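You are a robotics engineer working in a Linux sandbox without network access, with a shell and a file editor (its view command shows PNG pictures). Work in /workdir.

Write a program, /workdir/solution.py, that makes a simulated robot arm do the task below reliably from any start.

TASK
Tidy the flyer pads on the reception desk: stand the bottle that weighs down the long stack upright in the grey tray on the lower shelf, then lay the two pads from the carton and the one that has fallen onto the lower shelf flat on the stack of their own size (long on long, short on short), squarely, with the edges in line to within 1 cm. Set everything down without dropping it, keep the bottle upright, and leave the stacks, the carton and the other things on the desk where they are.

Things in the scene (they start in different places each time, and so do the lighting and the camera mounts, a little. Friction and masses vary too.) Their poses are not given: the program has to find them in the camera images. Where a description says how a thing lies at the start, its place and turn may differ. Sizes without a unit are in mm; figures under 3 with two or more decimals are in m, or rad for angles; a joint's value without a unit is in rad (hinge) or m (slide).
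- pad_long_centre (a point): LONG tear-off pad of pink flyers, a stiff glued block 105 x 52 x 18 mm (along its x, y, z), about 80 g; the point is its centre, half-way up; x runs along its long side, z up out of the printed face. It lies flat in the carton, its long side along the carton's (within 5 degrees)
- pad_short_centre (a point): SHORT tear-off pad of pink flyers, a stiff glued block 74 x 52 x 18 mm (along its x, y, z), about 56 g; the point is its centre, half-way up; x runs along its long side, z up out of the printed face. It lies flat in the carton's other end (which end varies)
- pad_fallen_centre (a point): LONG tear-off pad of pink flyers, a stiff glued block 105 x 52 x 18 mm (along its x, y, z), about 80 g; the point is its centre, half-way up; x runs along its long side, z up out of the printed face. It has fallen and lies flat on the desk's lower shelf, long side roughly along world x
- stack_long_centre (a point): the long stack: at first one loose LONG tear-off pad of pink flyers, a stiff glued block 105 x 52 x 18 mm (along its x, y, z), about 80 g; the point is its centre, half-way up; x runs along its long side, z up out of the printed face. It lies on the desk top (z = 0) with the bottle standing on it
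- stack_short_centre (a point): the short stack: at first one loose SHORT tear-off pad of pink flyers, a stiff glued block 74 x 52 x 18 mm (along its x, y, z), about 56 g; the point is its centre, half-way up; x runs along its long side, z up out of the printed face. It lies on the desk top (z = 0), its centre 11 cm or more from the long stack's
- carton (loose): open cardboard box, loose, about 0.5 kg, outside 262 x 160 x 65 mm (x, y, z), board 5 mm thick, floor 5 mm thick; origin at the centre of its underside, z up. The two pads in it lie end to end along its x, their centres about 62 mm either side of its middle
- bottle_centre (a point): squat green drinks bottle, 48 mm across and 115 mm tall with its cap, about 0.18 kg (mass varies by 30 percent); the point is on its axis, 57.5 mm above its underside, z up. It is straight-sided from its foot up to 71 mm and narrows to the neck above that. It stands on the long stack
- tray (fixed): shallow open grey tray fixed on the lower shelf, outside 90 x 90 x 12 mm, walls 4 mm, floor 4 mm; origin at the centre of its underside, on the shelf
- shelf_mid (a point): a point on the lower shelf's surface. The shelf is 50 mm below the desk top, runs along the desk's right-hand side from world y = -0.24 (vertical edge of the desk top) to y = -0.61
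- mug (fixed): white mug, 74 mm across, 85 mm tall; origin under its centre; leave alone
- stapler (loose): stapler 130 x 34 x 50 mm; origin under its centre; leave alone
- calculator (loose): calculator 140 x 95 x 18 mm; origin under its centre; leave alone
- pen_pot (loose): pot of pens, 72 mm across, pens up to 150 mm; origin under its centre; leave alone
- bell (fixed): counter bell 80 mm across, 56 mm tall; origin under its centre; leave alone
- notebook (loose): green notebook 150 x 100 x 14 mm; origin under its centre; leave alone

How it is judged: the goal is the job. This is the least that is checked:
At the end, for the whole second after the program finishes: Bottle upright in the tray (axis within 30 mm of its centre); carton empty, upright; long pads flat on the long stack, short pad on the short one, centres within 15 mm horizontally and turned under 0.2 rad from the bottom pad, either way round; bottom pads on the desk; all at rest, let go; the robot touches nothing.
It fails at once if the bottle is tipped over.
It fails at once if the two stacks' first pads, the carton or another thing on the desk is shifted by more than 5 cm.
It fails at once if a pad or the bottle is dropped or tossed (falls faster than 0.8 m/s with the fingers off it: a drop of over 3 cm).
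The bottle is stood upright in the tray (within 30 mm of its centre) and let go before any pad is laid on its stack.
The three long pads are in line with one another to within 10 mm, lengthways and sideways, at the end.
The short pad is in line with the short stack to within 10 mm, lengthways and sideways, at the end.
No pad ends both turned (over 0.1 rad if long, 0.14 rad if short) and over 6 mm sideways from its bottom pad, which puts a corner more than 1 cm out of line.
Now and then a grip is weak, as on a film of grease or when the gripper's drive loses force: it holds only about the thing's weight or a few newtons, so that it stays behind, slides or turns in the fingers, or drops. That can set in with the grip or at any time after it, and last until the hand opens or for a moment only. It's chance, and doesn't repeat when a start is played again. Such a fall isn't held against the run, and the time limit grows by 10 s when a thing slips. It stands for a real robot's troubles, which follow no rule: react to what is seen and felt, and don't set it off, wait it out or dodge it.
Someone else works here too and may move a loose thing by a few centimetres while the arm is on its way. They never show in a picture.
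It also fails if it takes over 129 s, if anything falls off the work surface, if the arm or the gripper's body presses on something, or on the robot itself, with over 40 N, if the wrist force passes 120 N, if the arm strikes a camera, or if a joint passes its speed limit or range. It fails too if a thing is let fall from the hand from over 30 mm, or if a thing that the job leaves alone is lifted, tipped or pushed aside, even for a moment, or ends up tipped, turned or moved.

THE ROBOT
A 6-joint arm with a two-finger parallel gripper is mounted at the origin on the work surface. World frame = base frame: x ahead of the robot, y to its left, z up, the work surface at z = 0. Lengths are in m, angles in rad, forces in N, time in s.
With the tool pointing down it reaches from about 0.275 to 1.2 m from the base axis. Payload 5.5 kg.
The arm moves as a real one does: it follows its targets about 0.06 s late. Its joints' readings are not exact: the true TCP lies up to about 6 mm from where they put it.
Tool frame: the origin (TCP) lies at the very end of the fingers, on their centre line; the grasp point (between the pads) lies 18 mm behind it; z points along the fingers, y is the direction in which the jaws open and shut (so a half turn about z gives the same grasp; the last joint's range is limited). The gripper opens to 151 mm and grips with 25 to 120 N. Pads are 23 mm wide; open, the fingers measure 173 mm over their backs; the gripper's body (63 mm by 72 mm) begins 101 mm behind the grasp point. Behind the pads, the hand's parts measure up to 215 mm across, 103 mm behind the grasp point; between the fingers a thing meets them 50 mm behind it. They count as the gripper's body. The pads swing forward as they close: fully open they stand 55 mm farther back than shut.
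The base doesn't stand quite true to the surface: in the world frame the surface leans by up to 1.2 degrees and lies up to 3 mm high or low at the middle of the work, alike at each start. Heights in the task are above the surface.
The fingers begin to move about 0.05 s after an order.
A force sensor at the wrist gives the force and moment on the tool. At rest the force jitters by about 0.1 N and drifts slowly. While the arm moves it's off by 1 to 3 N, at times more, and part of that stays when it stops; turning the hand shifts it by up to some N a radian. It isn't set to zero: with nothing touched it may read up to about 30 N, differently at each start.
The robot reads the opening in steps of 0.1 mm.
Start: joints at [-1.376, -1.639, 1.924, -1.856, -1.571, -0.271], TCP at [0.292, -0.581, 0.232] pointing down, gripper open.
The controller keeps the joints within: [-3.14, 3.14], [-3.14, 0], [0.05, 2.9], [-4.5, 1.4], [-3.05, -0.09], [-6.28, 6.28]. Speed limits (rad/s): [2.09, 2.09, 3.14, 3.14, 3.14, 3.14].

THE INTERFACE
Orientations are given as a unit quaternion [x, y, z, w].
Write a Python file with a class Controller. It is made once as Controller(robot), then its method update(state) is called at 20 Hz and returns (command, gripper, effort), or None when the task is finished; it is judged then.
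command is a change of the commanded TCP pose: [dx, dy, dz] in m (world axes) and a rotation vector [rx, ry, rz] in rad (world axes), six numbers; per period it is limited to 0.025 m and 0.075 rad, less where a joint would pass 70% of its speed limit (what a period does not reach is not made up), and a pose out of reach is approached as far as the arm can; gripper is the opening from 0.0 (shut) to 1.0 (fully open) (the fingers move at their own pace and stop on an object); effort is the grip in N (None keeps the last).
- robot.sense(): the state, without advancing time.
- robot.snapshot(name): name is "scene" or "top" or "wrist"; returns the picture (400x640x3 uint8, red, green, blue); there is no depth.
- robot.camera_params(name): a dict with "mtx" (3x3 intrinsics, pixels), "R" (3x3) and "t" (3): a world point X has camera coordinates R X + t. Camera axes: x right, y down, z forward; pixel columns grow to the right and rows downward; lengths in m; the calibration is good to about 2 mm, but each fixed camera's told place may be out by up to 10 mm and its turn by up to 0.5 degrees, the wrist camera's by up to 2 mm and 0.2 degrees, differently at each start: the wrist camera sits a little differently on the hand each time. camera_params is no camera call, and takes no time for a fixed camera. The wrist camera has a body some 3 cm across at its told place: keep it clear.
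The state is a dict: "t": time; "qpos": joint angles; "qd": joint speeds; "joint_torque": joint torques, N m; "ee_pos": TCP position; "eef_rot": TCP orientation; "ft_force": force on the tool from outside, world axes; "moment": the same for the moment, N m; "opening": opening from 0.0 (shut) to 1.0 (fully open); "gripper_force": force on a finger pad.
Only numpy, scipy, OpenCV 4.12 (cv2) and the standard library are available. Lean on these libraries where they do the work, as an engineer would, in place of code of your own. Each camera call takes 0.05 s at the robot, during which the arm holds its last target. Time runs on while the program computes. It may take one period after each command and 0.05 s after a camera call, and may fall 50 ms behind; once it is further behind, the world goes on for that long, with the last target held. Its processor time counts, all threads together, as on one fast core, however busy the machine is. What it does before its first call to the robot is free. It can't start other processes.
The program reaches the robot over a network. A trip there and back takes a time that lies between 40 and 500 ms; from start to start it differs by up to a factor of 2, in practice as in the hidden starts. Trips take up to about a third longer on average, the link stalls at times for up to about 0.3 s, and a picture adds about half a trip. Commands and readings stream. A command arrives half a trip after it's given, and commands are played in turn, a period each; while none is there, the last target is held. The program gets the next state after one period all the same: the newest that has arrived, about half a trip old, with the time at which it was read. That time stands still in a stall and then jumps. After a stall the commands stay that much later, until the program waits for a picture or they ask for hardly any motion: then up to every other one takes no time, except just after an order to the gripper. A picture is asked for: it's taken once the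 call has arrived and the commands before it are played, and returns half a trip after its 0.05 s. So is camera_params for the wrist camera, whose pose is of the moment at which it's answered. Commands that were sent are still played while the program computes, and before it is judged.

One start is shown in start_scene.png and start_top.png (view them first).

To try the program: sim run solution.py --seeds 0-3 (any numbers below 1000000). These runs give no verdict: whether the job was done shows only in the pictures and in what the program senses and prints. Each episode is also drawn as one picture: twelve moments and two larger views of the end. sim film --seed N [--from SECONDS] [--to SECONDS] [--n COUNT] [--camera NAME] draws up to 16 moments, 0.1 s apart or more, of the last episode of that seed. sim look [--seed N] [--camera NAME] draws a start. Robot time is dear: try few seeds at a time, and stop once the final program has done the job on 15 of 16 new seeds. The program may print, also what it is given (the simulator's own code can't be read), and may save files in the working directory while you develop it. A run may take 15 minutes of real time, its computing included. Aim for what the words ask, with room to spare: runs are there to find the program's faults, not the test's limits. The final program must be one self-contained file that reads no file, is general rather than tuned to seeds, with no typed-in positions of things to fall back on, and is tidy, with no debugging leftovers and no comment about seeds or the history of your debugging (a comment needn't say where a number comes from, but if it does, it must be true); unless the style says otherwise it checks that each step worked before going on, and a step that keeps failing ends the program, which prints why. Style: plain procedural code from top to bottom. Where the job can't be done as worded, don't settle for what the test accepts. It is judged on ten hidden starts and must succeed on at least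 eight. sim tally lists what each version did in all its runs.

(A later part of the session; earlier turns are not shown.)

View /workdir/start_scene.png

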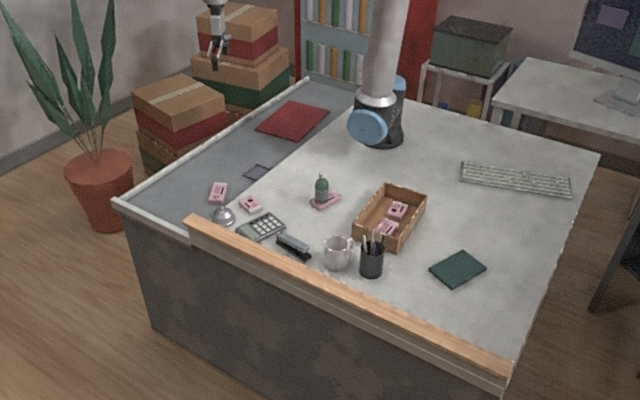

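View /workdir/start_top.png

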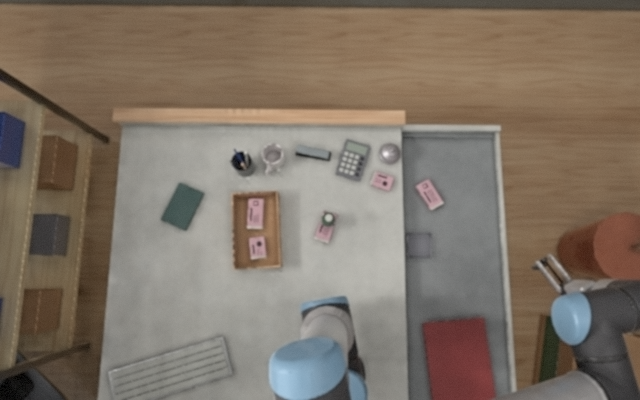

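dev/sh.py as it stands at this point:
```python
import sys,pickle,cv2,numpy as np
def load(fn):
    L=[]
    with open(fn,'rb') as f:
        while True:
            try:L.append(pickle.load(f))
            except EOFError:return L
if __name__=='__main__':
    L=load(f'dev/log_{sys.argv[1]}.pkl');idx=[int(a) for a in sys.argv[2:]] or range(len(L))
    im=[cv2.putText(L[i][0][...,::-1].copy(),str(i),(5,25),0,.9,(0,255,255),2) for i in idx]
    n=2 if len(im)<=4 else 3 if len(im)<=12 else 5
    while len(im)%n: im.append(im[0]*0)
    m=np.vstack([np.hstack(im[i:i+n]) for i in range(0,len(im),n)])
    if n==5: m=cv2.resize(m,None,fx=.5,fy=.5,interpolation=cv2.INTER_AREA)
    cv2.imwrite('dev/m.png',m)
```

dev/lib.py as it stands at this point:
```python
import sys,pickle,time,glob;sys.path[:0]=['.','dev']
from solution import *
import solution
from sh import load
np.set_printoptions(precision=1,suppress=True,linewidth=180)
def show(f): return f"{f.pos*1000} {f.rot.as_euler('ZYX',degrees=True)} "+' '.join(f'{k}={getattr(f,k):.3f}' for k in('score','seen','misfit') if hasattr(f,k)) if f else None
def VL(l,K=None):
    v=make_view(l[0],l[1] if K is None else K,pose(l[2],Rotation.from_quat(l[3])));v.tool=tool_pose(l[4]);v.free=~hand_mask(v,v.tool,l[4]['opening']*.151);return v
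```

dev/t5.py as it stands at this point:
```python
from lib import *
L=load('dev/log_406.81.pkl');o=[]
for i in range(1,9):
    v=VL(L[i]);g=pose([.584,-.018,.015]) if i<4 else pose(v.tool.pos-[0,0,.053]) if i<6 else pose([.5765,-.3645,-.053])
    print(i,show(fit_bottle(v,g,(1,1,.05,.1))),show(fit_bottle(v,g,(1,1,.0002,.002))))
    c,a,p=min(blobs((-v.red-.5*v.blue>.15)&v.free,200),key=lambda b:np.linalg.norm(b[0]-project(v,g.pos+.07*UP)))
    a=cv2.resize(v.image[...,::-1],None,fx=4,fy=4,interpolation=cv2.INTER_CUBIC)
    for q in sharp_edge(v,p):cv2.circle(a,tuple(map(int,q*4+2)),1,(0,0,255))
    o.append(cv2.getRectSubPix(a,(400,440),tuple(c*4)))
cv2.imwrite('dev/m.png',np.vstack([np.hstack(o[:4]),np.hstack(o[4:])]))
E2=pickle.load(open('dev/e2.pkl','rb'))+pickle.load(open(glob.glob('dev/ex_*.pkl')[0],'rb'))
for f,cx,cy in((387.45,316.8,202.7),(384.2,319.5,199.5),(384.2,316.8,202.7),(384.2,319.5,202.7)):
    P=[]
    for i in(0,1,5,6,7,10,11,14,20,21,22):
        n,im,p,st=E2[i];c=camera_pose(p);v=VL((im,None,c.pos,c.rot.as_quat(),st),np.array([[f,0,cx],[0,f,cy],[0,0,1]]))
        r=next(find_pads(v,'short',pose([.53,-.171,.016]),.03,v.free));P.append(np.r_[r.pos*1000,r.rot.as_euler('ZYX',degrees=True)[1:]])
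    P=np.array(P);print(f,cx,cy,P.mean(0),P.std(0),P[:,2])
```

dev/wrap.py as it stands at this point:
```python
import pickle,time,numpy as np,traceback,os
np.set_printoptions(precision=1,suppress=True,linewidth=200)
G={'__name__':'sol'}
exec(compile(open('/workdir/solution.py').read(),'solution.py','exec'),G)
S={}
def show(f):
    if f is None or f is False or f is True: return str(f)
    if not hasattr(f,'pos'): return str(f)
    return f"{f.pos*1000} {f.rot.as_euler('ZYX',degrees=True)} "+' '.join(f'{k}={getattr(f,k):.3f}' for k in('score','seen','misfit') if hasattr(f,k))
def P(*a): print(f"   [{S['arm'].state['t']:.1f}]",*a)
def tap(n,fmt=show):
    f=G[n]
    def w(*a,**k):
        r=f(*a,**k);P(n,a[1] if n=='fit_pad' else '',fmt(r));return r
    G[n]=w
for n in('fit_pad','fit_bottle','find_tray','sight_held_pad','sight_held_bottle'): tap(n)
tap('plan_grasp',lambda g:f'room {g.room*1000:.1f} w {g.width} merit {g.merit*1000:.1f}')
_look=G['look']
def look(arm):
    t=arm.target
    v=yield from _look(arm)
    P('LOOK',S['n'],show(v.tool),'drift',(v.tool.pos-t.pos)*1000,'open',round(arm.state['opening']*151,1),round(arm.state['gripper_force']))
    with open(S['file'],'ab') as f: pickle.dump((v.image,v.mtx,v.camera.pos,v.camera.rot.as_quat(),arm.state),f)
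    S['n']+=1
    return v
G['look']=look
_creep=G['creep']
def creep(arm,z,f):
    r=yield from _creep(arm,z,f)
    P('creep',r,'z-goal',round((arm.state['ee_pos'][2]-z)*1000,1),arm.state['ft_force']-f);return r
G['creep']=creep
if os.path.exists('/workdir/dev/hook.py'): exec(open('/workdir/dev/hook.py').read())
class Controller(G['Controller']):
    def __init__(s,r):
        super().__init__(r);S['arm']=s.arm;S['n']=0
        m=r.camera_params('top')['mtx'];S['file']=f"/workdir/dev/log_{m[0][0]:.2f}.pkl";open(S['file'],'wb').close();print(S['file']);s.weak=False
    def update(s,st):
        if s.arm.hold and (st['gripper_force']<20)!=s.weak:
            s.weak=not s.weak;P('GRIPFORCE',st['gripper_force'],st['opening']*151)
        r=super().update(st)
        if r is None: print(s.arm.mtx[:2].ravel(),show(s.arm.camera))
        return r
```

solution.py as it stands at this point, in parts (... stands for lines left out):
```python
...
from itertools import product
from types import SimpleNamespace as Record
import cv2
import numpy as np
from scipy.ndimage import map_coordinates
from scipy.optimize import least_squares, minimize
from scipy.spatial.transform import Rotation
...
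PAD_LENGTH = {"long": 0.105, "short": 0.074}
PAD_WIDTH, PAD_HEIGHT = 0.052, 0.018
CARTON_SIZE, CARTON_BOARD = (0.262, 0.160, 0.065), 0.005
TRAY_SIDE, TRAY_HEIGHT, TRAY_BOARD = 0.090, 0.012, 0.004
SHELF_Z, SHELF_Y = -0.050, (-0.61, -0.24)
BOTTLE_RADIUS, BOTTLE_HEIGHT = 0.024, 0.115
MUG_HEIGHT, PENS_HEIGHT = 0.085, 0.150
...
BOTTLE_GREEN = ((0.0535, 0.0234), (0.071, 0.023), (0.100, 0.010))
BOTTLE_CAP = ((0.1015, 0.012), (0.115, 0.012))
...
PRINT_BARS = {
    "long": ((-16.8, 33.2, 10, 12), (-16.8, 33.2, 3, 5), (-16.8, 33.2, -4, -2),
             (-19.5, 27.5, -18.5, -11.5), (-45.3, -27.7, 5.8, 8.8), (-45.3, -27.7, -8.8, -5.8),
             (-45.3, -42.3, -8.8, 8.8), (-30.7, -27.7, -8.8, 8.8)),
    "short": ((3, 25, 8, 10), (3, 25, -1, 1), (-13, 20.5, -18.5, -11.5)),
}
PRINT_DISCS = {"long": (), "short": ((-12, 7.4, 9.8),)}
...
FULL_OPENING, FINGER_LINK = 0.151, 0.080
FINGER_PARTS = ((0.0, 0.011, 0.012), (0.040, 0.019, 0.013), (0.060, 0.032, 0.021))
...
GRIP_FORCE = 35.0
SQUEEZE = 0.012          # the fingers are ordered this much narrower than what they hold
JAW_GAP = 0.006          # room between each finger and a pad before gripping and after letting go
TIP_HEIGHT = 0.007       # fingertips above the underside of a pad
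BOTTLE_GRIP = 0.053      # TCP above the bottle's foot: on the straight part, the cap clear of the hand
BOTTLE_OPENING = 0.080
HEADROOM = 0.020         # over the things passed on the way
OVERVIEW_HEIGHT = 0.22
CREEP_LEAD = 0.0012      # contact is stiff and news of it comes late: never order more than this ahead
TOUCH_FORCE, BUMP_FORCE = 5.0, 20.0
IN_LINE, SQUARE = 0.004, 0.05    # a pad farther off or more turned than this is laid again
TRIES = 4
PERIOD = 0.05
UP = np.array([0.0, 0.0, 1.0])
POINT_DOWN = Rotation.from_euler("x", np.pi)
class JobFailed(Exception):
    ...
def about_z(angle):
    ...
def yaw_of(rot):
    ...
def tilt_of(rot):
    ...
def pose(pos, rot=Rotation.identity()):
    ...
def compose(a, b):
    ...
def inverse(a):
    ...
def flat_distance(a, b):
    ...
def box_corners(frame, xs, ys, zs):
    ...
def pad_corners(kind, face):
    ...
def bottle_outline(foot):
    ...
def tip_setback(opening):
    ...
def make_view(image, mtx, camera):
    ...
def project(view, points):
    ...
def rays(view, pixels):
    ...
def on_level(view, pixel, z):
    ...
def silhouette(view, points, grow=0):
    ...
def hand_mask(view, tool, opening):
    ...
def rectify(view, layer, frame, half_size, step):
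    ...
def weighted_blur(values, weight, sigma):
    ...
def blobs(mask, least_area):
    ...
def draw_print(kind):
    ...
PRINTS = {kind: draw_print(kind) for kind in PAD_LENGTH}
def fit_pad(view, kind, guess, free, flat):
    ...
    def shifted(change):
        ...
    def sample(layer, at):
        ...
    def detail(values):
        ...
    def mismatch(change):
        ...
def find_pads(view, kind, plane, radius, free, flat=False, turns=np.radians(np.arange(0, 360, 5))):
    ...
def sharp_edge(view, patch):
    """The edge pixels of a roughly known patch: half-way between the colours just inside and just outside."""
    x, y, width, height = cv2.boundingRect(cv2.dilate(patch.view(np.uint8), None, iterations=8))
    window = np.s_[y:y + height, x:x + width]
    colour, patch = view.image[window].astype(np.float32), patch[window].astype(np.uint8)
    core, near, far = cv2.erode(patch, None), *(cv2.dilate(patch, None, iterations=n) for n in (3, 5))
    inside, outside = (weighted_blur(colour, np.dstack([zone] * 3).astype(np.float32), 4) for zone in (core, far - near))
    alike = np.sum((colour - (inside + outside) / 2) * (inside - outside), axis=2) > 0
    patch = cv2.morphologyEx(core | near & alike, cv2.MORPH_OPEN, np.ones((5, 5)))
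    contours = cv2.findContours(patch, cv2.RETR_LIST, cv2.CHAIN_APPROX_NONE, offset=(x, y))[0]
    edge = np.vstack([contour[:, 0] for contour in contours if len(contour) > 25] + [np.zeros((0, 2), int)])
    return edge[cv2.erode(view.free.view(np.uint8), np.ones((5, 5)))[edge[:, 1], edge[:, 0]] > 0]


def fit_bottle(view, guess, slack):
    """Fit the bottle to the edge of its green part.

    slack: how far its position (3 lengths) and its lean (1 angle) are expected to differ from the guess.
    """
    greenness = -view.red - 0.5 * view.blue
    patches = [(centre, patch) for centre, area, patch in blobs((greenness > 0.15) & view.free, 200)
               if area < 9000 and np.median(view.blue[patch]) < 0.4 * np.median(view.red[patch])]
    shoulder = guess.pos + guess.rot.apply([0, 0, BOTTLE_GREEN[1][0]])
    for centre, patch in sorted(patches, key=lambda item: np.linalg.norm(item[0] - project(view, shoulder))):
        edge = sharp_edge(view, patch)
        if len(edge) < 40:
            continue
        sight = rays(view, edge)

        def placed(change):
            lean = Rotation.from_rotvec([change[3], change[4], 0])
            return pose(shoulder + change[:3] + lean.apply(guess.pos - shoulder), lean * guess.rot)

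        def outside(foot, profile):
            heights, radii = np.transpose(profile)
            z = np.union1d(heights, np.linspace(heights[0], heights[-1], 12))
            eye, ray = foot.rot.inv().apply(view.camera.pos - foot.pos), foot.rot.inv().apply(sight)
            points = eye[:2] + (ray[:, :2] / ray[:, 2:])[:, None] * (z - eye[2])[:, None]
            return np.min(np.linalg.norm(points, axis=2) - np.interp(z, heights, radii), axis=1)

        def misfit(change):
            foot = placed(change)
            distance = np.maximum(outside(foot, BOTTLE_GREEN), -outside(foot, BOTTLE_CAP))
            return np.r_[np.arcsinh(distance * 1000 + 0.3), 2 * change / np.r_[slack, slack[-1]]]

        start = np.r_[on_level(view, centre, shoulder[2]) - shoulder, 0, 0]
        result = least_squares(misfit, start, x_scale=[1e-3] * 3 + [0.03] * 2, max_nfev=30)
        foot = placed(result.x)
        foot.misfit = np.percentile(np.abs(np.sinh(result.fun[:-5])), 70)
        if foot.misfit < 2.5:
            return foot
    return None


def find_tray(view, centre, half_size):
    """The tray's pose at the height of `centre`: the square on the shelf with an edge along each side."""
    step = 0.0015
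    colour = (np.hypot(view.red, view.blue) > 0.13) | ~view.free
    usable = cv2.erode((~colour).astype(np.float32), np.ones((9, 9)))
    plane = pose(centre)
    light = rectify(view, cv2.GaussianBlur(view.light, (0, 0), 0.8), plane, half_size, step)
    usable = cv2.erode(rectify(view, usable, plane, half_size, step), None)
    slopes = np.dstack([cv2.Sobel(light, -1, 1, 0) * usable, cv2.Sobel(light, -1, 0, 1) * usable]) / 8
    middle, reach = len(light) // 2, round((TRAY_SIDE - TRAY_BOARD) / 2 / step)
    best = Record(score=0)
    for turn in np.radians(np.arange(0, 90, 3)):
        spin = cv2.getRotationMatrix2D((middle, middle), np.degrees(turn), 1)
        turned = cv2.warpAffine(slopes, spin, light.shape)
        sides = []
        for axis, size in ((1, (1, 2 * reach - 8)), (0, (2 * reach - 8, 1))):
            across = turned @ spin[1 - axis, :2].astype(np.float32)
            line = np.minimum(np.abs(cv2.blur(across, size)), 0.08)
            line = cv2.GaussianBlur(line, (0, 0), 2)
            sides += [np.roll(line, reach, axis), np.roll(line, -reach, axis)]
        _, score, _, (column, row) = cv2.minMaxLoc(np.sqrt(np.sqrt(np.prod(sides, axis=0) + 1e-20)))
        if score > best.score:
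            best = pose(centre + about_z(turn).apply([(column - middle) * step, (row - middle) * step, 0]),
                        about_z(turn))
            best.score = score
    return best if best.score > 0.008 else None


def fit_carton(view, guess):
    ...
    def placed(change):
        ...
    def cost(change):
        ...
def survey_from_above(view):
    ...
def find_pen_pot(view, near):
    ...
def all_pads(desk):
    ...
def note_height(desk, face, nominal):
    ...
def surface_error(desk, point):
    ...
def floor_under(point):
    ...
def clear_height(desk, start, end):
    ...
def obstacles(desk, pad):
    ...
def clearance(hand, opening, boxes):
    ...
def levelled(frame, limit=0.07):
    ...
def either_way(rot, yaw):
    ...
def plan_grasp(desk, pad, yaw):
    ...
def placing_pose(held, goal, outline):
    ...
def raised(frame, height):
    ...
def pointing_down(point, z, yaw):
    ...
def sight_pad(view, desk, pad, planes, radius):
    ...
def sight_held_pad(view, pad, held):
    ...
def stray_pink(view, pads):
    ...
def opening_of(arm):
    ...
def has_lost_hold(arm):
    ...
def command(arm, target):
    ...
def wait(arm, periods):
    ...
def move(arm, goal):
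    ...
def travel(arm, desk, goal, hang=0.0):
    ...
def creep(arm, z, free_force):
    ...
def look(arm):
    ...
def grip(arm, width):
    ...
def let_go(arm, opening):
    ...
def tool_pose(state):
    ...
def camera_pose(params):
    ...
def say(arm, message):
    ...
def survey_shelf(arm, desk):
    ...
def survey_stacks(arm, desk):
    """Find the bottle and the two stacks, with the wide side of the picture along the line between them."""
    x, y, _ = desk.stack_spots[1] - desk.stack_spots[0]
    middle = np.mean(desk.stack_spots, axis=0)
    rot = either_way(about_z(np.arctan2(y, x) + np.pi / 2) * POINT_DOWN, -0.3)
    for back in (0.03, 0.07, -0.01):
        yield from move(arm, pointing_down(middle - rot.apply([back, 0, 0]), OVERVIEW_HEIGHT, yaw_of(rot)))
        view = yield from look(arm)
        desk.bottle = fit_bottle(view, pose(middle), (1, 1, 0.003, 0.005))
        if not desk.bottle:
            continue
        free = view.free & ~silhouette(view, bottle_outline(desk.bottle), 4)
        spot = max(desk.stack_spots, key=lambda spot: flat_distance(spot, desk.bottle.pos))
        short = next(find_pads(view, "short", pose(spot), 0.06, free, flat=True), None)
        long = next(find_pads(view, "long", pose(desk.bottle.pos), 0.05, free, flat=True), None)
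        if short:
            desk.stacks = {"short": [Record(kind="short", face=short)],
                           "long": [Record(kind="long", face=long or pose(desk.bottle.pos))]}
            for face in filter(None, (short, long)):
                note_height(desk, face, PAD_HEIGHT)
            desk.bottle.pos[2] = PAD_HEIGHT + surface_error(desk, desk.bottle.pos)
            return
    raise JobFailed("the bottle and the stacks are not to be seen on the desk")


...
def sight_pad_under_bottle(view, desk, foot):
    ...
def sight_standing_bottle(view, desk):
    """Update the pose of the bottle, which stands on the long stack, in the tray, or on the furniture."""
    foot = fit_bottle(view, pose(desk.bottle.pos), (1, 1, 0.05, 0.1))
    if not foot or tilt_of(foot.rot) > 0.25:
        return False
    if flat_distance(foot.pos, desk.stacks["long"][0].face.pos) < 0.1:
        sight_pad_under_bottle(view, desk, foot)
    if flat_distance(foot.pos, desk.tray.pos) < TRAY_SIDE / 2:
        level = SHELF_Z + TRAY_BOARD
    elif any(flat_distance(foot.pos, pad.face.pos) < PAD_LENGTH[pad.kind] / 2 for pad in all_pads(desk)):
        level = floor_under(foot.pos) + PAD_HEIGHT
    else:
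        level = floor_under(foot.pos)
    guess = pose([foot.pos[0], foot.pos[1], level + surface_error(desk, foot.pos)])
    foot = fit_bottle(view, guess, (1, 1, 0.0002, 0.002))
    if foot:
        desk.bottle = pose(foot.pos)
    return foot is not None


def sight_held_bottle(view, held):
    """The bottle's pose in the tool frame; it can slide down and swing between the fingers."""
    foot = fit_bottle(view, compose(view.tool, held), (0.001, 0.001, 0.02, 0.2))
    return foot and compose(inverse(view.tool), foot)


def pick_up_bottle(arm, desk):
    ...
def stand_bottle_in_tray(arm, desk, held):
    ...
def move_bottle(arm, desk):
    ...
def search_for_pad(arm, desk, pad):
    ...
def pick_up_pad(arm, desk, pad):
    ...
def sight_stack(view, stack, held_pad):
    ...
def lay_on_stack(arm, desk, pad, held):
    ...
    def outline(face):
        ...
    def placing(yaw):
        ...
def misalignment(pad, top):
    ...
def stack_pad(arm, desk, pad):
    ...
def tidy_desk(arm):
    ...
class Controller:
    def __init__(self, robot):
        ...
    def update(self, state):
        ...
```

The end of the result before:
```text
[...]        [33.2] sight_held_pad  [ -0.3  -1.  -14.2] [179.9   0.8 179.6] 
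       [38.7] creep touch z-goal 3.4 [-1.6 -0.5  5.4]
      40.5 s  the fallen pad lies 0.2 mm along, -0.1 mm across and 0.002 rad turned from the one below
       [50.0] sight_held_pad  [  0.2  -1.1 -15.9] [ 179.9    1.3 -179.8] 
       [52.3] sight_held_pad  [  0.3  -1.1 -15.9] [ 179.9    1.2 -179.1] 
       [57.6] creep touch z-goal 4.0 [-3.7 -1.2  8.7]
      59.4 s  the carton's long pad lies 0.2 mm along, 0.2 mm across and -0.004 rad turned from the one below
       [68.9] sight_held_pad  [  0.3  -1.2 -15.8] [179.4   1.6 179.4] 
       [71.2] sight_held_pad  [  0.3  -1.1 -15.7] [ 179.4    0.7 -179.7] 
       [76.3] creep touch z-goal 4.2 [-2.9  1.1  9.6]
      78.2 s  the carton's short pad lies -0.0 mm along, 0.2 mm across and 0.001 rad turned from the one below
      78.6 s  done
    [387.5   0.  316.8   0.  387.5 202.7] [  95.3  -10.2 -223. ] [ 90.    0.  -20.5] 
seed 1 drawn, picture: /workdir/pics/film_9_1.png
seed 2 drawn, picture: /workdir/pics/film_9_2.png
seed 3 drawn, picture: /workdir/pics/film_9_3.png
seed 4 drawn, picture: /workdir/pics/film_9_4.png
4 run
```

```bash
cd /workdir; sed -n '/^seed 1: /,/13.5/p;/^seed 2: /,/^seed 4: /p' dev/o1.txt; sed -i "s|S\['file'\]=f\"[^\"]*\"|S['file']=f\"/workdir/dev/log_{abs(s.arm.state['ft_force'][0]*1e4):.0f}.pkl\"|" dev/wrap.py; python3 - <<'E'
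import sys;sys.path.insert(0,'dev')
from sh import *
L=load('dev/log_406.81.pkl')
print([(i,round(l[4]['t'],1)) for i,l in enumerate(L)])
E
```

View /workdir/pics/film_9_2.png

View /workdir/pics/film_9_3.png

```text
seed 1: ran (75.38 s, 2.6 s of it while the program computed)
  peaks (forces smoothed over 0.04 s; joint_speed as a share of its limit): {'wrist_N': 19.73, 'joint_speed': 0.47}
  printed:
    /workdir/dev/log_406.81.pkl
       [3.0] LOOK 0 [ 541.5 -375.   220. ] [-90.   0. 180.]  drift [ 0.  0. -0.] open 151.0 0
       [3.0] fit_pad long [ 454.  -390.6  -38.2] [137.1  -0.4  -1. ] score=0.982 seen=1.000
       [3.0] find_tray  [ 593.2 -356.2  -38. ] [9. 0. 0.] score=0.069
       [5.7] LOOK 1 [515.2  30.7 220. ] [ -39.2   -0.  -180. ]  drift [-0.  0.  0.] open 151.0 0
       [5.7] fit_bottle  None
       [6.8] LOOK 2 [484.2  56.  220. ] [ -39.2   -0.  -180. ]  drift [-0.  0.  0.] open 151.0 0
       [6.8] fit_bottle  [554.4 -51.4  16.7] [-0.   0.1 -0. ] misfit=1.708
       [6.8] fit_pad short [579.1  50.4  12.4] [153.3  -0.    0. ] score=0.991 seen=1.000
       [6.8] fit_pad long [526.7 -58.9   1.7] [-33.3   0.   -0. ] score=0.905 seen=0.460
       [8.6] LOOK 3 [554.4 -51.4 143.3] [ -0.   0. 180.]  drift [ 0. -0. -0.] open 80.0 0
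       [8.6] fit_bottle  [545.  -67.   14.9] [-0.  -0.2  0.6] misfit=0.355
       [8.6] fit_pad long [526.3 -56.   11.4] [-32.5   0.1  -0. ] score=0.994 seen=0.313
       [8.6] fit_bottle  [543.7 -67.9  11.6] [-0. -0.  0.] misfit=0.504
       8.6 s  the bottle has moved
       [10.0] LOOK 4 [543.7 -67.9 146.7] [ -0.  -0. 180.]  drift [ 0. -0.  0.] open 80.0 0
       [10.0] fit_bottle  [545.2 -66.4  16. ] [0. 0. 1.] misfit=0.403
       [10.0] fit_pad long [526.4 -55.8  10.9] [-32.6   0.1  -0. ] score=0.995 seen=0.284
       [10.0] fit_pad long [513.8  -5.7   4.5] [55.5  0.1  0.1] score=0.437 seen=0.894
       [10.0] fit_bottle  [544.1 -67.6  11.6] [-0. -0.  0.] misfit=0.592
       [11.6] LOOK 5 [544.1 -67.6  64.6] [   0.    0. -180.]  drift [-0.  0. -0.] open 80.0 0
       [11.6] fit_bottle  [545.8 -66.9  17.3] [0.  0.1 0.7] misfit=0.482
       [11.6] fit_bottle  [543.7 -68.   11.7] [-0. -0.  0.] misfit=0.728
       [13.5] LOOK 6 [543.6 -67.9  76.6] [  -0.    0. -180.]  drift [-0.2  0.1 -0.2] open 46.0 36
seed 2: ran (24.3 s, 1.38 s of it while the program computed)
  peaks (forces smoothed over 0.04 s; joint_speed as a share of its limit): {'wrist_N': 9.82, 'joint_speed': 0.46}; upsets: ['pad_fallen was moved 19 mm at 14.4 s']
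  printed:
    /workdir/dev/log_406.81.pkl
       [2.5] LOOK 0 [ 506.1 -375.   220. ] [-90.  -0. 180.]  drift [0. 0. 0.] open 151.0 0
       [2.5] fit_pad long [ 355.9 -386.8  -38.9] [169.8  -0.1  -1.8] score=0.979 seen=1.000
       [2.5] find_tray  [ 516.8 -422.5  -38. ] [69.  0.  0.] score=0.062
       [6.2] LOOK 1 [468.1 -26.4 220. ] [  40.9    0.  -180. ]  drift [-0. -0.  0.] open 151.0 0
       [6.2] fit_bottle  [448.8  54.3  17.4] [-0.  -0.1  0.1] misfit=0.530
       [6.2] fit_pad short [533.2 -75.7   7.2] [164.1   0.    0. ] score=0.981 seen=1.000
       [7.8] LOOK 2 [448.8  54.3 142.2] [   0.   -0. -180.]  drift [ 0. -0.  0.] open 80.0 0
       [7.8] fit_bottle  [447.4  55.7  16.3] [-0.  -0.1  0.8] misfit=0.407
       [7.8] fit_pad long [451.8  53.2  13.9] [-15.  -0.   0.] score=0.964 seen=0.305
       [7.8] fit_bottle  [446.6  54.6  13.7] [-0. -0.  0.] misfit=0.501
       [9.1] LOOK 3 [446.6  54.6  66.7] [  -0.    0. -180.]  drift [-0. -0. -0.] open 80.0 0
       [9.1] fit_bottle  [447.1  55.6  17. ] [0.  0.3 0.8] misfit=0.474
       [9.1] fit_pad long [451.8  53.   14.2] [-14.7  -0.    0. ] score=0.971 seen=0.312
       [9.1] fit_bottle  [446.5  54.6  14.2] [-0. -0.  0.] misfit=0.589
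       [10.6] LOOK 4 [446.3  54.7  79.1] [   0.    0. -180.]  drift [-0.2  0.1 -0.1] open 45.8 36
       [10.6] fit_bottle  [446.2  56.3  26.1] [0.  0.1 0.8] misfit=0.455
       [10.6] sight_held_bottle  [-0.1 -1.7 53. ] [  -0.    -0.1 -179.2] 
       [15.0] LOOK 5 [ 481.8 -422.4   46.5] [  -0.   -0. -180.]  drift [ 0.1  0.1 -0.1] open 45.8 36
       [15.0] fit_bottle  [ 476.7 -415.9   -2.7] [0.1 3.7 3.3] misfit=2.058
       [15.0] sight_held_bottle  [-5.1 -6.4 49.1] [  -0.1   -3.7 -176.7] 
      15.0 s  the bottle has slipped in the fingers
       [15.0] find_tray  [ 520.  -417.2  -38.5] [72.  0.  0.] score=0.055
       [19.0] creep touch z-goal 9.2 [0.5 1.5 5.5]
       [20.7] LOOK 6 [ 522.1 -420.1   85.3] [  0.1  -3.6 177.5]  drift [ 0.1 -0.2  0.3] open 80.0 0
       [20.7] fit_bottle  [ 513.7 -404.5  -50.7] [ 0.5 15.4  3.6] misfit=2.029
       [21.6] LOOK 7 [ 522.2 -420.1   84.9] [   0.    0. -180.]  drift [-0.   0.  -0.1] open 80.0 0
       [21.6] fit_bottle  [ 508.1 -400.2  -58.8] [ 1.1 18.1  7. ] misfit=2.055
       [22.8] LOOK 8 [ 522.2 -420.1  220. ] [ -0.  -0. 180.]  drift [-0. -0.  0.] open 80.0 0
       [22.8] fit_bottle  [ 546.2 -434.3  270.4] [ 1.6  8.9 19.7] misfit=1.429
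      22.8 s  stopped: the bottle is not to be seen standing upright
    [387.5   0.  316.8   0.  387.5 202.7] [  95.3  -10.2 -223. ] [ 90.    0.  -20.5] 
seed 3: ran (10.85 s, 1.1 s of it while the program computed)
  peaks (forces smoothed over 0.04 s; joint_speed as a share of its limit): {'wrist_N': 6.84, 'joint_speed': 0.36}; upsets: ['pad_fallen was moved 25 mm at 2.3 s']
  printed:
    /workdir/dev/log_406.81.pkl
       [3.0] LOOK 0 [ 521.1 -375.   220. ] [-90.  -0. 180.]  drift [ 0.  0. -0.] open 151.0 0
       [3.0] fit_pad long [ 528.8 -390.3  -40.3] [161.2  -2.3  -0.9] score=0.976 seen=1.000
       [3.0] find_tray  [ 423.2 -351.1  -38. ] [72.  0.  0.] score=0.073
       [5.9] LOOK 1 [480.8 -56.2 220. ] [-10.7  -0.  180. ]  drift [-0.  0.  0.] open 151.0 0
       [5.9] fit_bottle  [ 464.7 -145.6   16.3] [0.  0.2 0.1] misfit=0.906
       [5.9] fit_pad short [518.7  20.6  12.1] [118.  -0.  -0.] score=0.989 seen=1.000
       [5.9] fit_pad long [ 475.5 -134.6   14.8] [-137.9   -0.    -0. ] score=0.989 seen=0.396
       [7.7] LOOK 2 [ 464.7 -145.6  147.7] [  -0.    0. -180.]  drift [-0. -0. -0.] open 80.0 0
       [7.7] fit_bottle  [ 443.6 -132.6   -7.7] [ 0.1 17.2  1. ] misfit=1.874
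       [9.1] LOOK 3 [ 464.7 -145.6  220. ] [   0.   -0. -180.]  drift [0. 0. 0.] open 80.0 0
       [9.1] fit_bottle  [ 451.5 -130.6   -8.9] [ 0.2 12.7  1.9] misfit=2.280
       [9.1] fit_pad long [ 476.  -133.8   11. ] [-137.8    0.    -0. ] score=0.929 seen=0.515
       [9.1] fit_bottle  None
       9.1 s  stopped: the bottle is not to be seen standing upright
    [387.5   0.  316.8   0.  387.5 202.7] [  95.3  -10.2 -223. ] [ 90.    0.  -20.5] 
seed 4: ran (80.35 s, 2.35 s of it while the program computed)
Traceback (most recent call last):
  File "<stdin>", line 3, in <module>
  File "/workdir/dev/sh.py", line 6, in load
    try:L.append(pickle.load(f))
                 ~~~~~~~~~~~^^^
TypeError: __setstate__() argument 1 must be sequence of length 4, not 5
```

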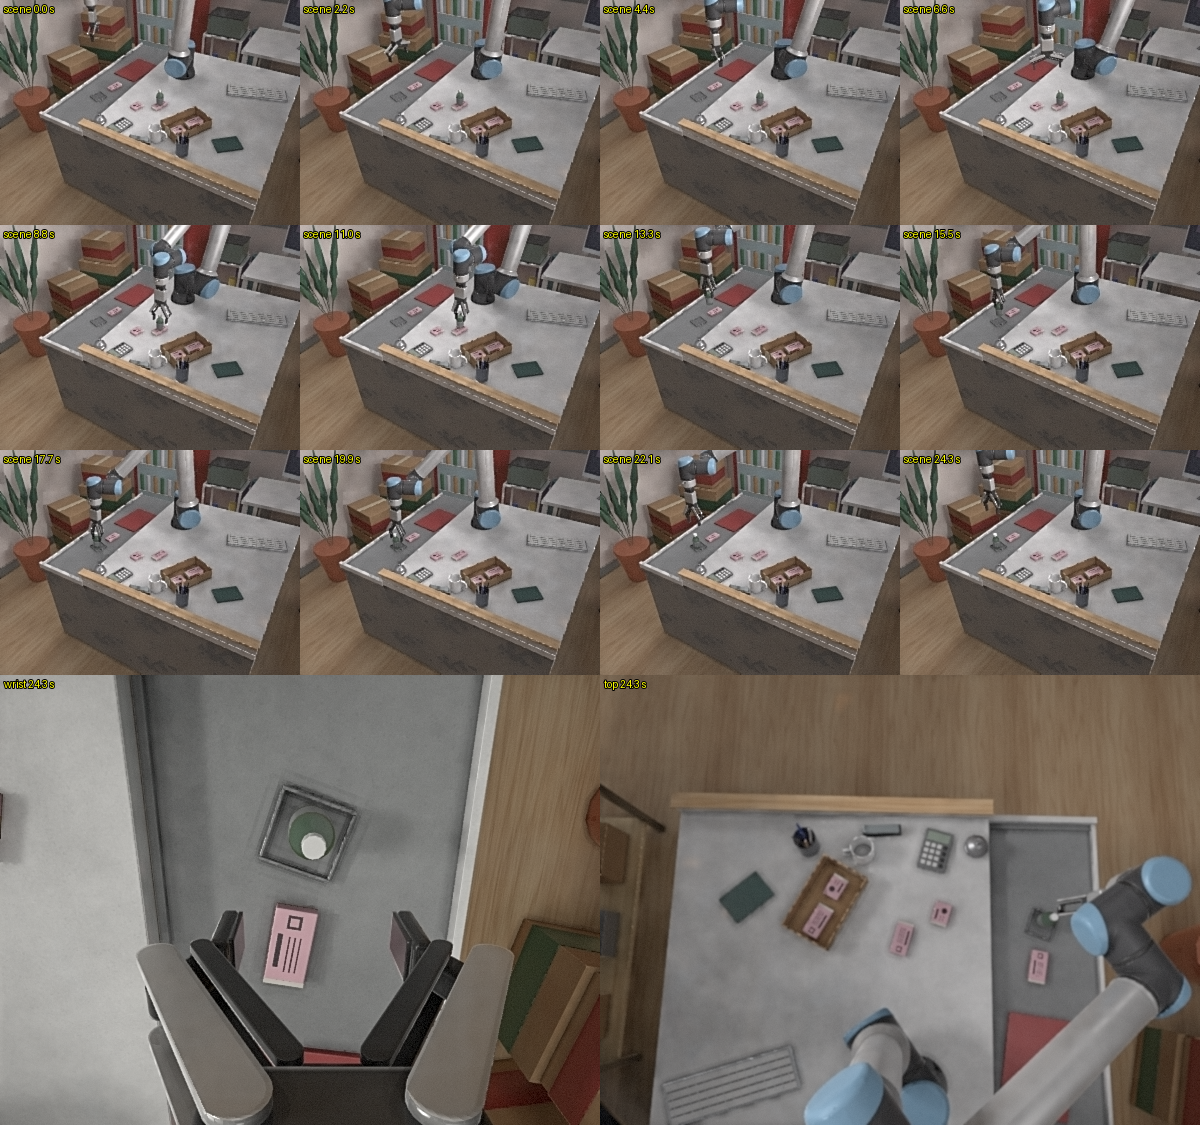

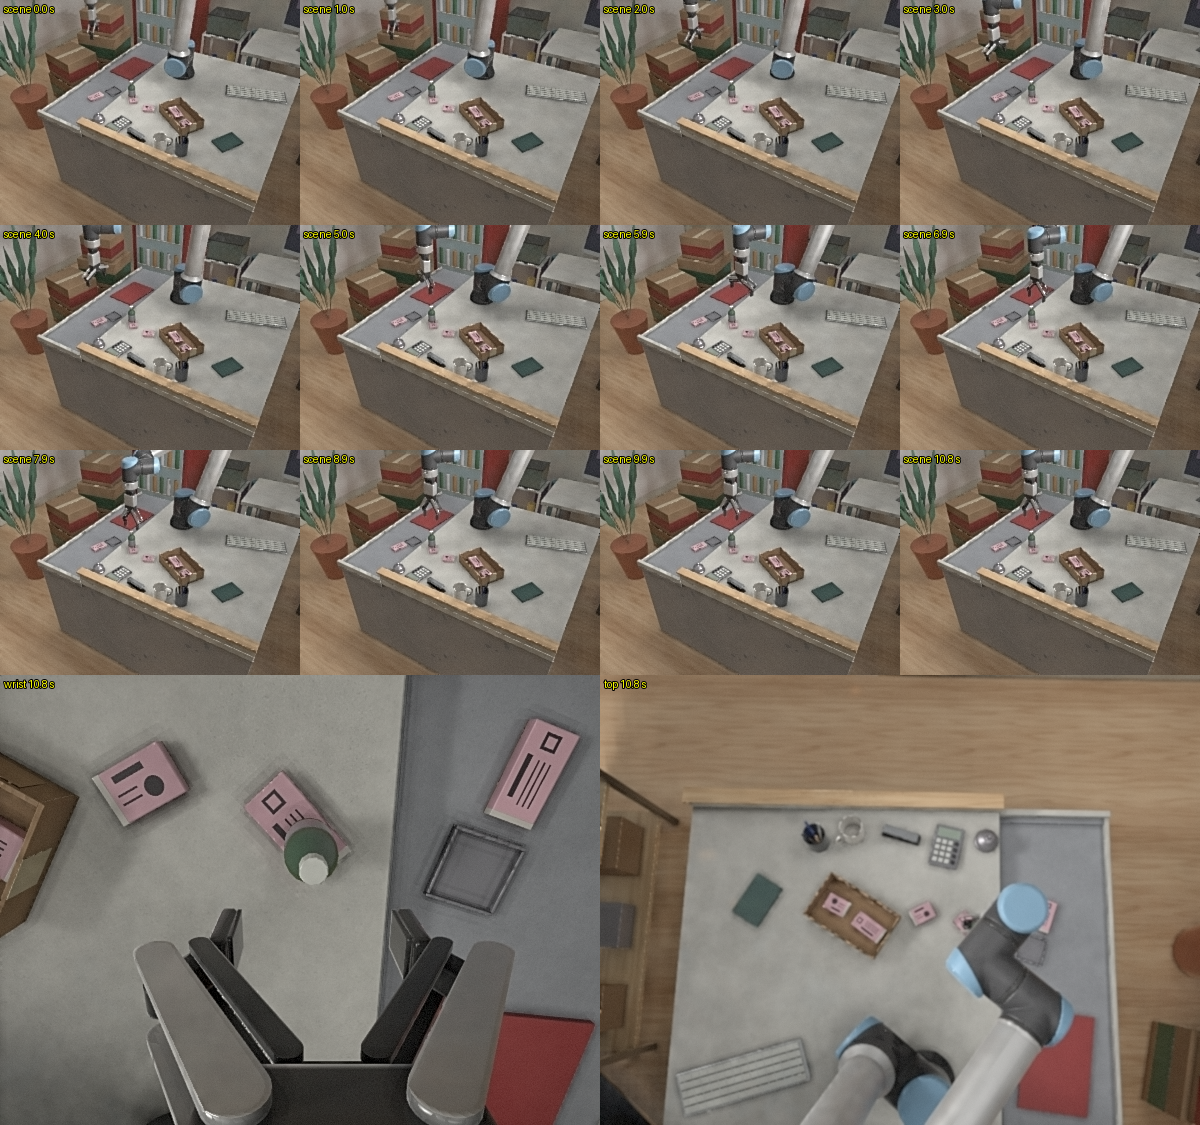

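```bash
cd /workdir; cat > dev/t6.py <<'E'
from lib import *
import re,io
b=open('dev/log_406.81.pkl','rb').read();L=[]
for m in re.finditer(rb'\x80[\x04\x05]\x95',b):
    try:
        l=pickle.load(io.BytesIO(b[m.start():m.start()+800000]));L.append(l)
    except Exception as e:pass
L=[l for l in L if l[4]['t']<26]
with open('dev/log_mix.pkl','wb') as f:
    for l in L:pickle.dump(l,f)
o=[]
for i,l in enumerate(L):
    v=VL(l);print(i,round(l[4]['t'],1),v.tool.pos*1000,round(l[4]['opening']*151))
    g=-v.red-.5*v.blue
    a=np.vstack([v.image[40:300,200:480,::-1],cv2.applyColorMap(np.clip(g*640,0,255).astype(np.uint8),cv2.COLORMAP_JET)[40:300,200:480]]).copy()
    o.append(cv2.putText(a,str(i),(5,25),0,.9,(0,255,255),2))
while len(o)%8:o.append(o[0]*0)
cv2.imwrite('dev/m.png',cv2.resize(np.vstack([np.hstack(o[i:i+8]) for i in range(0,len(o),8)]),None,fx=.8,fy=.8))
E
python3 dev/t6.py
```

View /workdir/dev/m.png

```text
0 2.5 [ 506.1 -375.   220. ] 151
1 3.0 [ 521.1 -375.   220. ] 151
2 3.0 [ 541.5 -375.   220. ] 151
3 3.0 [ 485.9 -375.   220. ] 151
4 5.9 [480.8 -56.2 220. ] 151
5 6.2 [468.1 -26.4 220. ] 151
6 5.7 [515.2  30.7 220. ] 151
7 6.8 [484.2  56.  220. ] 151
8 6.8 [537.5 -26.7 220. ] 151
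9 7.8 [448.8  54.3 142.2] 80
10 7.7 [ 464.7 -145.6  147.7] 80
11 9.1 [446.6  54.6  66.7] 80
12 9.1 [ 464.7 -145.6  220. ] 80
13 8.5 [499.9  85.8 147.7] 80
14 10.0 [543.7 -67.9 146.7] 80
15 10.1 [498.2  85.4  66.5] 80
16 10.6 [446.3  54.7  79.1] 46
17 11.6 [544.1 -67.6  64.6] 80
18 12.2 [498.6  85.5  79.4] 46
19 13.5 [543.6 -67.9  76.6] 46
20 15.0 [ 481.8 -422.4   46.5] 46
21 17.1 [ 558.2 -356.1   43.1] 46
22 17.2 [ 511.9 -441.5   36.8] 46
23 20.7 [ 522.1 -420.1   85.3] 80
24 21.6 [ 522.2 -420.1   84.9] 80
25 22.3 [ 556.7 -438.    85.2] 80
26 22.8 [ 522.2 -420.1  220. ] 80
27 24.4 [ 368.8 -387.7  105. ] 64
28 24.8 [ 591.5 -350.4   85.2] 80
```

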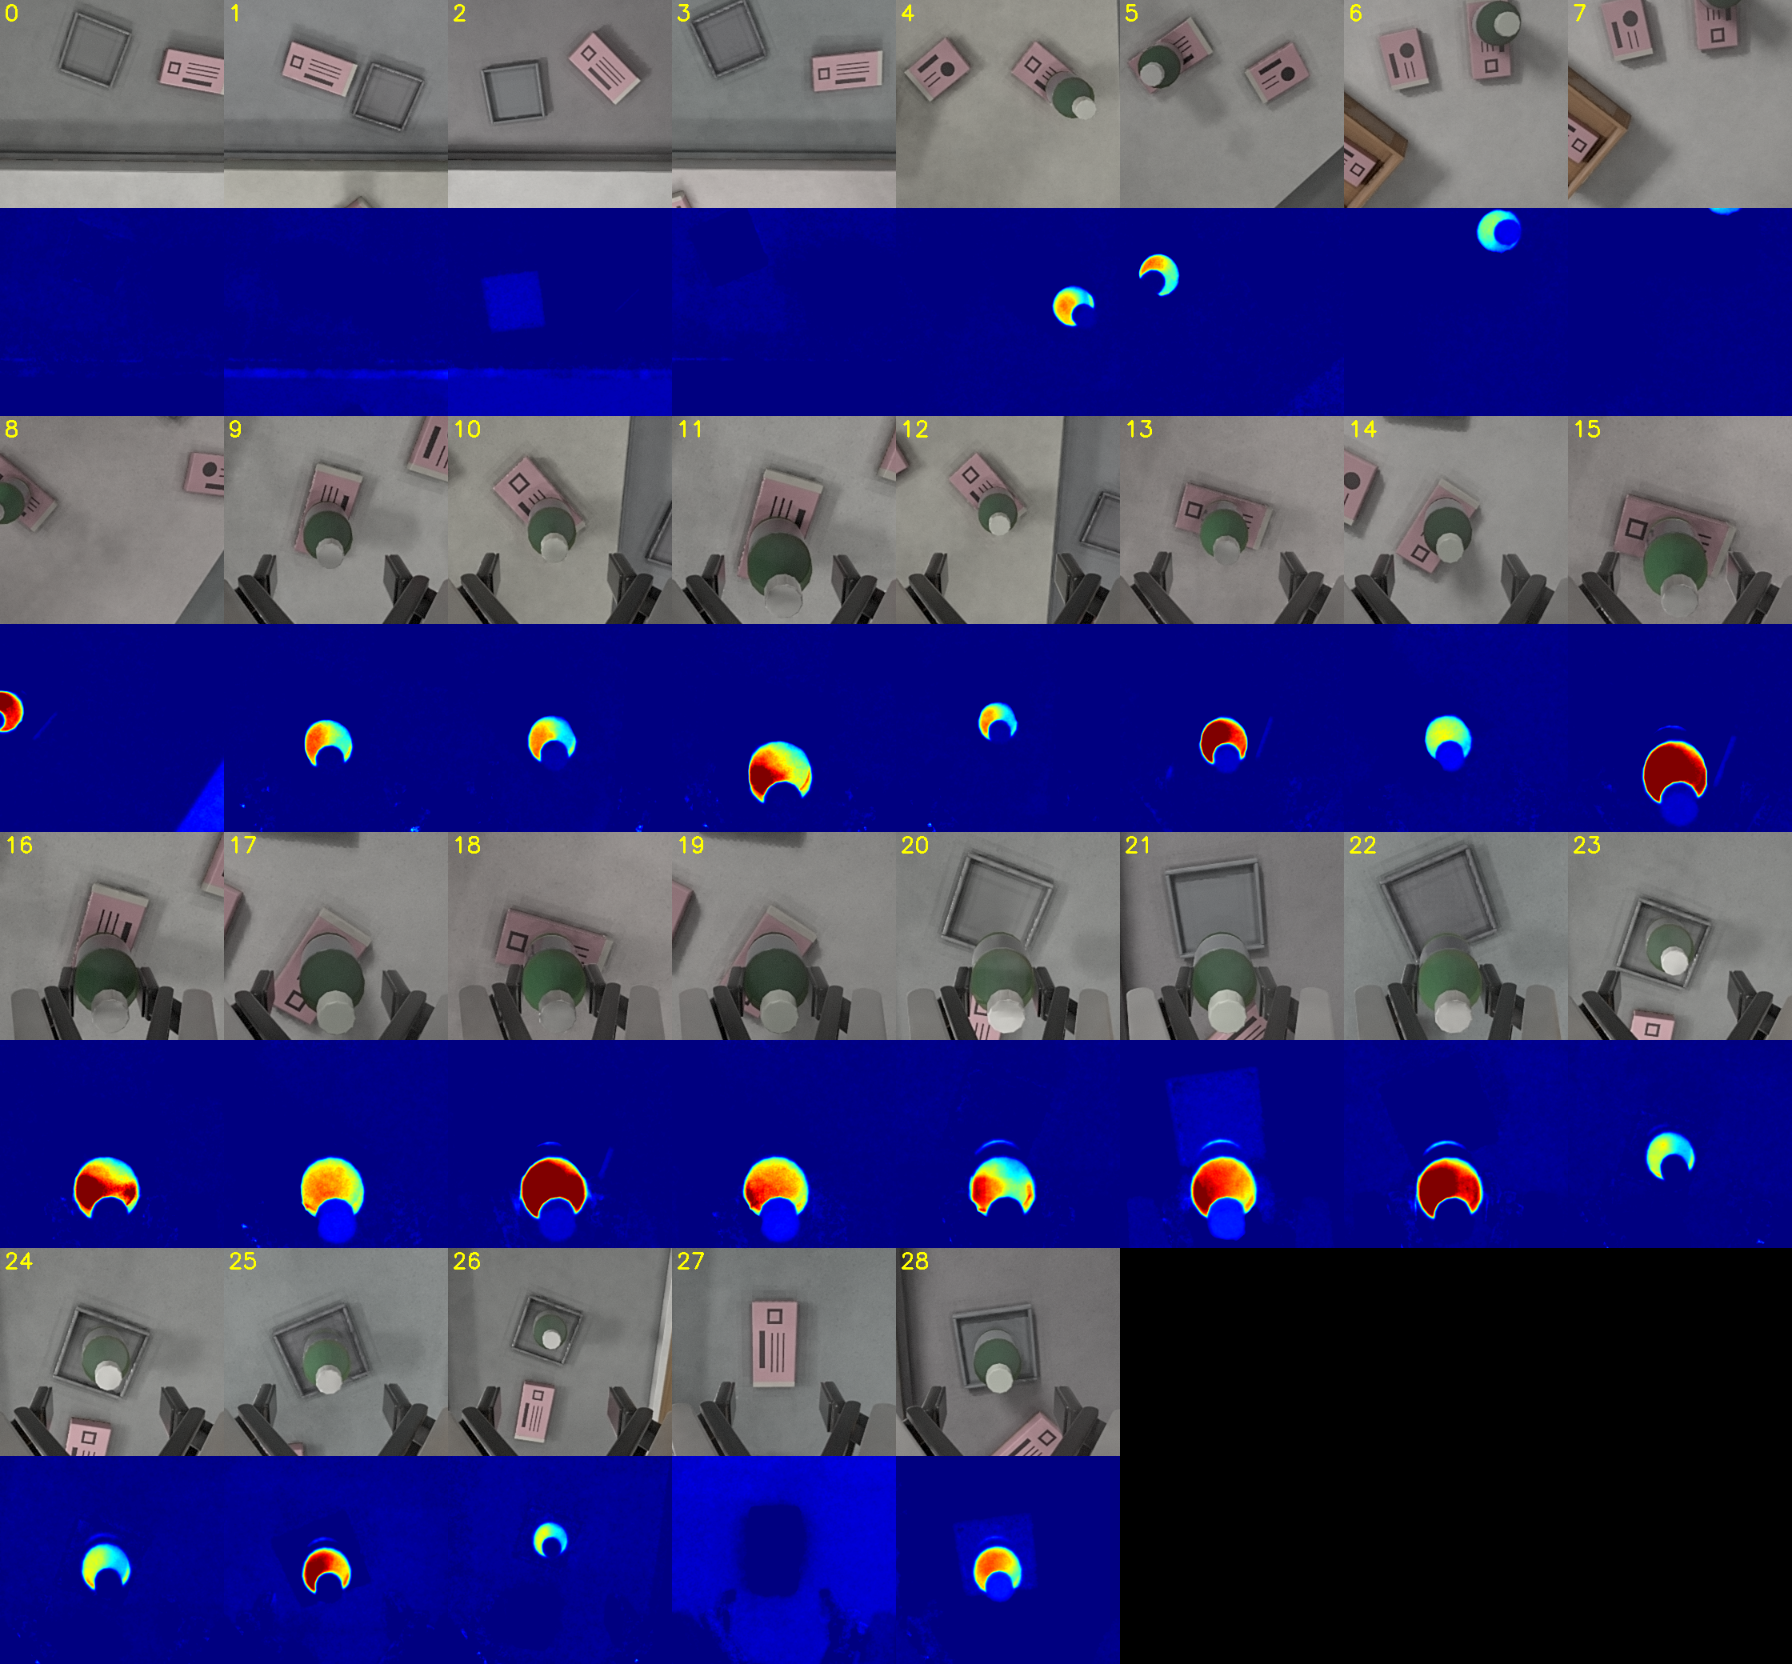

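```bash
cd /workdir; python3 - <<'E'
exec(open('/workdir/dev/ed.py').read())
between("def fit_bottle(","def find_tray(",'''def fit_bottle(view, edge, guess, slack):
    """Fit the bottle to the edge pixels of its green part. The result has a misfit in mm.

    slack: how far its position (3 lengths) and its lean (1 angle) are expected to differ from the guess.
    """
    sight = rays(view, edge)
    shoulder = guess.pos + guess.rot.apply([0, 0, BOTTLE_GREEN[1][0]])

    def placed(change):
        lean = Rotation.from_rotvec([change[3], change[4], 0])
        return pose(shoulder + change[:3] + lean.apply(guess.pos - shoulder), lean * guess.rot)

    def outside(foot, profile):
        heights, radii = np.transpose(profile)
        z = np.union1d(heights, np.linspace(heights[0], heights[-1], 12))
        eye, ray = foot.rot.inv().apply(view.camera.pos - foot.pos), foot.rot.inv().apply(sight)
        points = eye[:2] + (ray[:, :2] / ray[:, 2:])[:, None] * (z - eye[2])[:, None]
        return np.min(np.linalg.norm(points, axis=2) - np.interp(z, heights, radii), axis=1)

    def misfit(change):
        foot = placed(change)
        distance = np.maximum(outside(foot, BOTTLE_GREEN), -outside(foot, BOTTLE_CAP))
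        return np.r_[np.arcsinh(distance * 1000 + 0.3), 2 * change / np.r_[slack, slack[-1]]]

    centre, _ = cv2.minEnclosingCircle(edge.astype(np.float32))
    start = np.r_[on_level(view, centre, shoulder[2] - 0.008)[:2] - shoulder[:2], 0, 0, 0]
    result = least_squares(misfit, start, x_scale=[1e-3] * 3 + [0.03] * 2, ftol=1e-4, max_nfev=25)
    foot = placed(result.x)
    foot.misfit = np.percentile(np.abs(np.sinh(result.fun[:-5])), 70)
    return foot


def find_bottle(view, guess, slack):
    """The best fit of the bottle to a green patch. Glare can pale the green, so several shades are tried."""
    greenness = -view.red - 0.5 * view.blue
    expected = project(view, guess.pos + guess.rot.apply([0, 0, BOTTLE_GREEN[1][0]]))
    fits = []
    for least in (0.09, 0.06, 0.14):
        green = cv2.morphologyEx(((greenness > least) & view.free).view(np.uint8), cv2.MORPH_OPEN, np.ones((3, 3)))
        patches = [(centre, patch) for centre, area, patch in blobs(green, 400)
                   if area < 9000 and np.percentile(greenness[patch], 75) > 0.12]
        for _, patch in sorted(patches, key=lambda item: np.linalg.norm(item[0] - expected))[:3]:
            edge = sharp_edge(view, patch)
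            if len(edge) > 60:
                fits.append(fit_bottle(view, edge, guess, slack))
                if fits[-1].misfit < 0.8:
                    return fits[-1]
    return min((foot for foot in fits if foot.misfit < 2), key=lambda foot: foot.misfit, default=None)


''')
s=s.replace("= fit_bottle(view, pose(","= find_bottle(view, pose(").replace("= fit_bottle(view, guess","= find_bottle(view, guess").replace("= fit_bottle(view, compose","= find_bottle(view, compose")
rep("    return edge[cv2.erode(view.free.view(np.uint8), np.ones((5, 5)))[edge[:, 1], edge[:, 0]] > 0]","    in_the_open = cv2.erode(view.free.view(np.uint8), np.ones((5, 5)), borderValue=0)\n    return edge[in_the_open[edge[:, 1], edge[:, 0]] > 0]")
rep("(0.03, 0.07, -0.01)","(0.03, -0.01, 0.07)")
save()
E
sed -i "s/'fit_bottle','find_tray'/'find_bottle','find_tray'/" dev/wrap.py
cat > dev/t7.py <<'E'
from lib import *
L=load('dev/log_mix.pkl');o=[]
for i,l in enumerate(L):
    v=VL(l);t=time.process_time();w=l[4]['opening']*151
    z=.014 if v.tool.pos[1]>-.24 else -.05
    if w<50: r=find_bottle(v,pose(v.tool.pos-[0,0,.053]),(.001,.001,.02,.2));print(i,'held',show(r and compose(inverse(v.tool),r)),r and r.misfit,round(time.process_time()-t,2));r2=r
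    else:
        g=pose([*v.tool.pos[:2],z]);r=find_bottle(v,g,(1,1,.05,.1));r2=find_bottle(v,g,(1,1,.0002,.002));print(i,show(r),'|',show(r2),round(time.process_time()-t,2))
E
python3 dev/t7.py
```

```text
0 None | None 0.01
1 None | None 0.01
2 None | None 0.01
3 None | None 0.01
4 [ 464.2 -145.4   14.4] [0.  0.3 0.5] misfit=0.500 | [ 464.5 -146.2   14. ] [0. 0. 0.] misfit=0.501 0.04
5 [450.4  54.2  17.4] [-0.  -1.2  0.2] misfit=0.432 | [448.3  54.1  14. ] [-0. -0.  0.] misfit=0.624 0.04
6 [546.6 -66.6  11.8] [-0.  -0.8  1.6] misfit=0.588 | [545.8 -68.4  14. ] [-0. -0.  0.] misfit=0.720 0.05
7 [545. -67.  13.] [0.  0.5 1.7] misfit=0.583 | [545.3 -68.7  14. ] [0. 0. 0.] misfit=0.754 0.09
8 [501.   85.8  17.4] [ 0.  -1.1 -0.1] misfit=0.416 | [498.7  86.4  14. ] [ 0. -0. -0.] misfit=0.581 0.03
9 [448.5  54.9  17.3] [-0.  -0.5  0.2] misfit=0.402 | [446.9  54.5  14. ] [-0. -0.  0.] misfit=0.486 0.03
10 [ 466.7 -144.7   15.8] [-0.  -0.4  0.7] misfit=0.429 | [ 465.7 -145.7   14. ] [-0. -0.  0.] misfit=0.520 0.04
11 [448.2  55.1  17.6] [-0.  -0.1  0.4] misfit=0.437 | [446.7  54.5  14.1] [-0. -0.  0.] misfit=0.583 0.04
12 [ 466.6 -145.    14.1] [-0.  -1.   0.3] misfit=0.531 | [ 465.3 -145.5   14. ] [-0. -0.  0.] misfit=0.614 0.03
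13 [499.8  86.3  15.4] [-0.  -0.9  0.7] misfit=0.479 | [498.3  85.4  14. ] [-0. -0.  0.] misfit=0.503 0.03
14 [545.7 -67.   16.1] [-0.  -0.4  0.5] misfit=0.411 | [544.7 -67.6  14. ] [-0. -0.  0.] misfit=0.450 0.03
15 [500.4  86.8  17.1] [-0.  -0.6  1.1] misfit=0.492 | [498.6  85.4  14.1] [-0. -0.  0.] misfit=0.708 0.04
16 held [ 1.  -0.7 52.6] [   0.     0.4 -179.7]  0.42068857886882116 0.01
17 [545.8 -66.8  17.2] [0.  0.1 0.7] misfit=0.481 | [544.6 -67.8  14.1] [-0. -0.  0.] misfit=0.554 0.04
18 held [ 1.2 -1.9 52.3] [   0.     0.7 -179.3]  0.4694521014481801 0.02
19 held [ 0.6 -1.7 52.2] [ -0.    0.2 179.8]  0.40158349208475147 0.01
20 held [ 0.4 -0.2 52.3] [ -0.   -0.  179.9]  0.48954777242877395 0.02
21 held [ 0.2 -1.4 51.7] [  0.   -0.1 179.5]  0.4252620597728847 0.02
22 held [-0.2 -0.6 52.7] [  0.    0.  179.9]  0.4873203372089386 0.02
23 [ 527.3 -422.4  -46.4] [ 0.  -0.2 -0.5] misfit=0.717 | [ 526.3 -421.9  -50. ] [ 0. -0. -0.] misfit=0.775 0.04
24 [ 526.9 -423.1  -45.1] [-0.   0.4 -0.5] misfit=0.703 | [ 526.2 -422.6  -50. ] [ 0. -0. -0.] misfit=0.621 0.04
25 [ 556.2 -436.1  -47.1] [0.  0.7 0.5] misfit=0.720 | [ 556.3 -436.8  -50. ] [0. 0. 0.] misfit=0.700 0.04
26 [ 609.1 -416.5  341. ] [-0.  -0.8  0.7] misfit=0.030 | [ 525.8 -422.3  -50. ] [0. 0. 0.] misfit=0.936 0.29
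27 [ 413.8 -463.1  251.3] [ -9.   20.7 -46.6] misfit=0.239 | None 0.24
28 [ 592.6 -348.2  -46.8] [-0.   0.5 -0. ] misfit=0.525 | [ 592.4 -348.2  -50. ] [-0.  0. -0.] misfit=0.507 0.05
```

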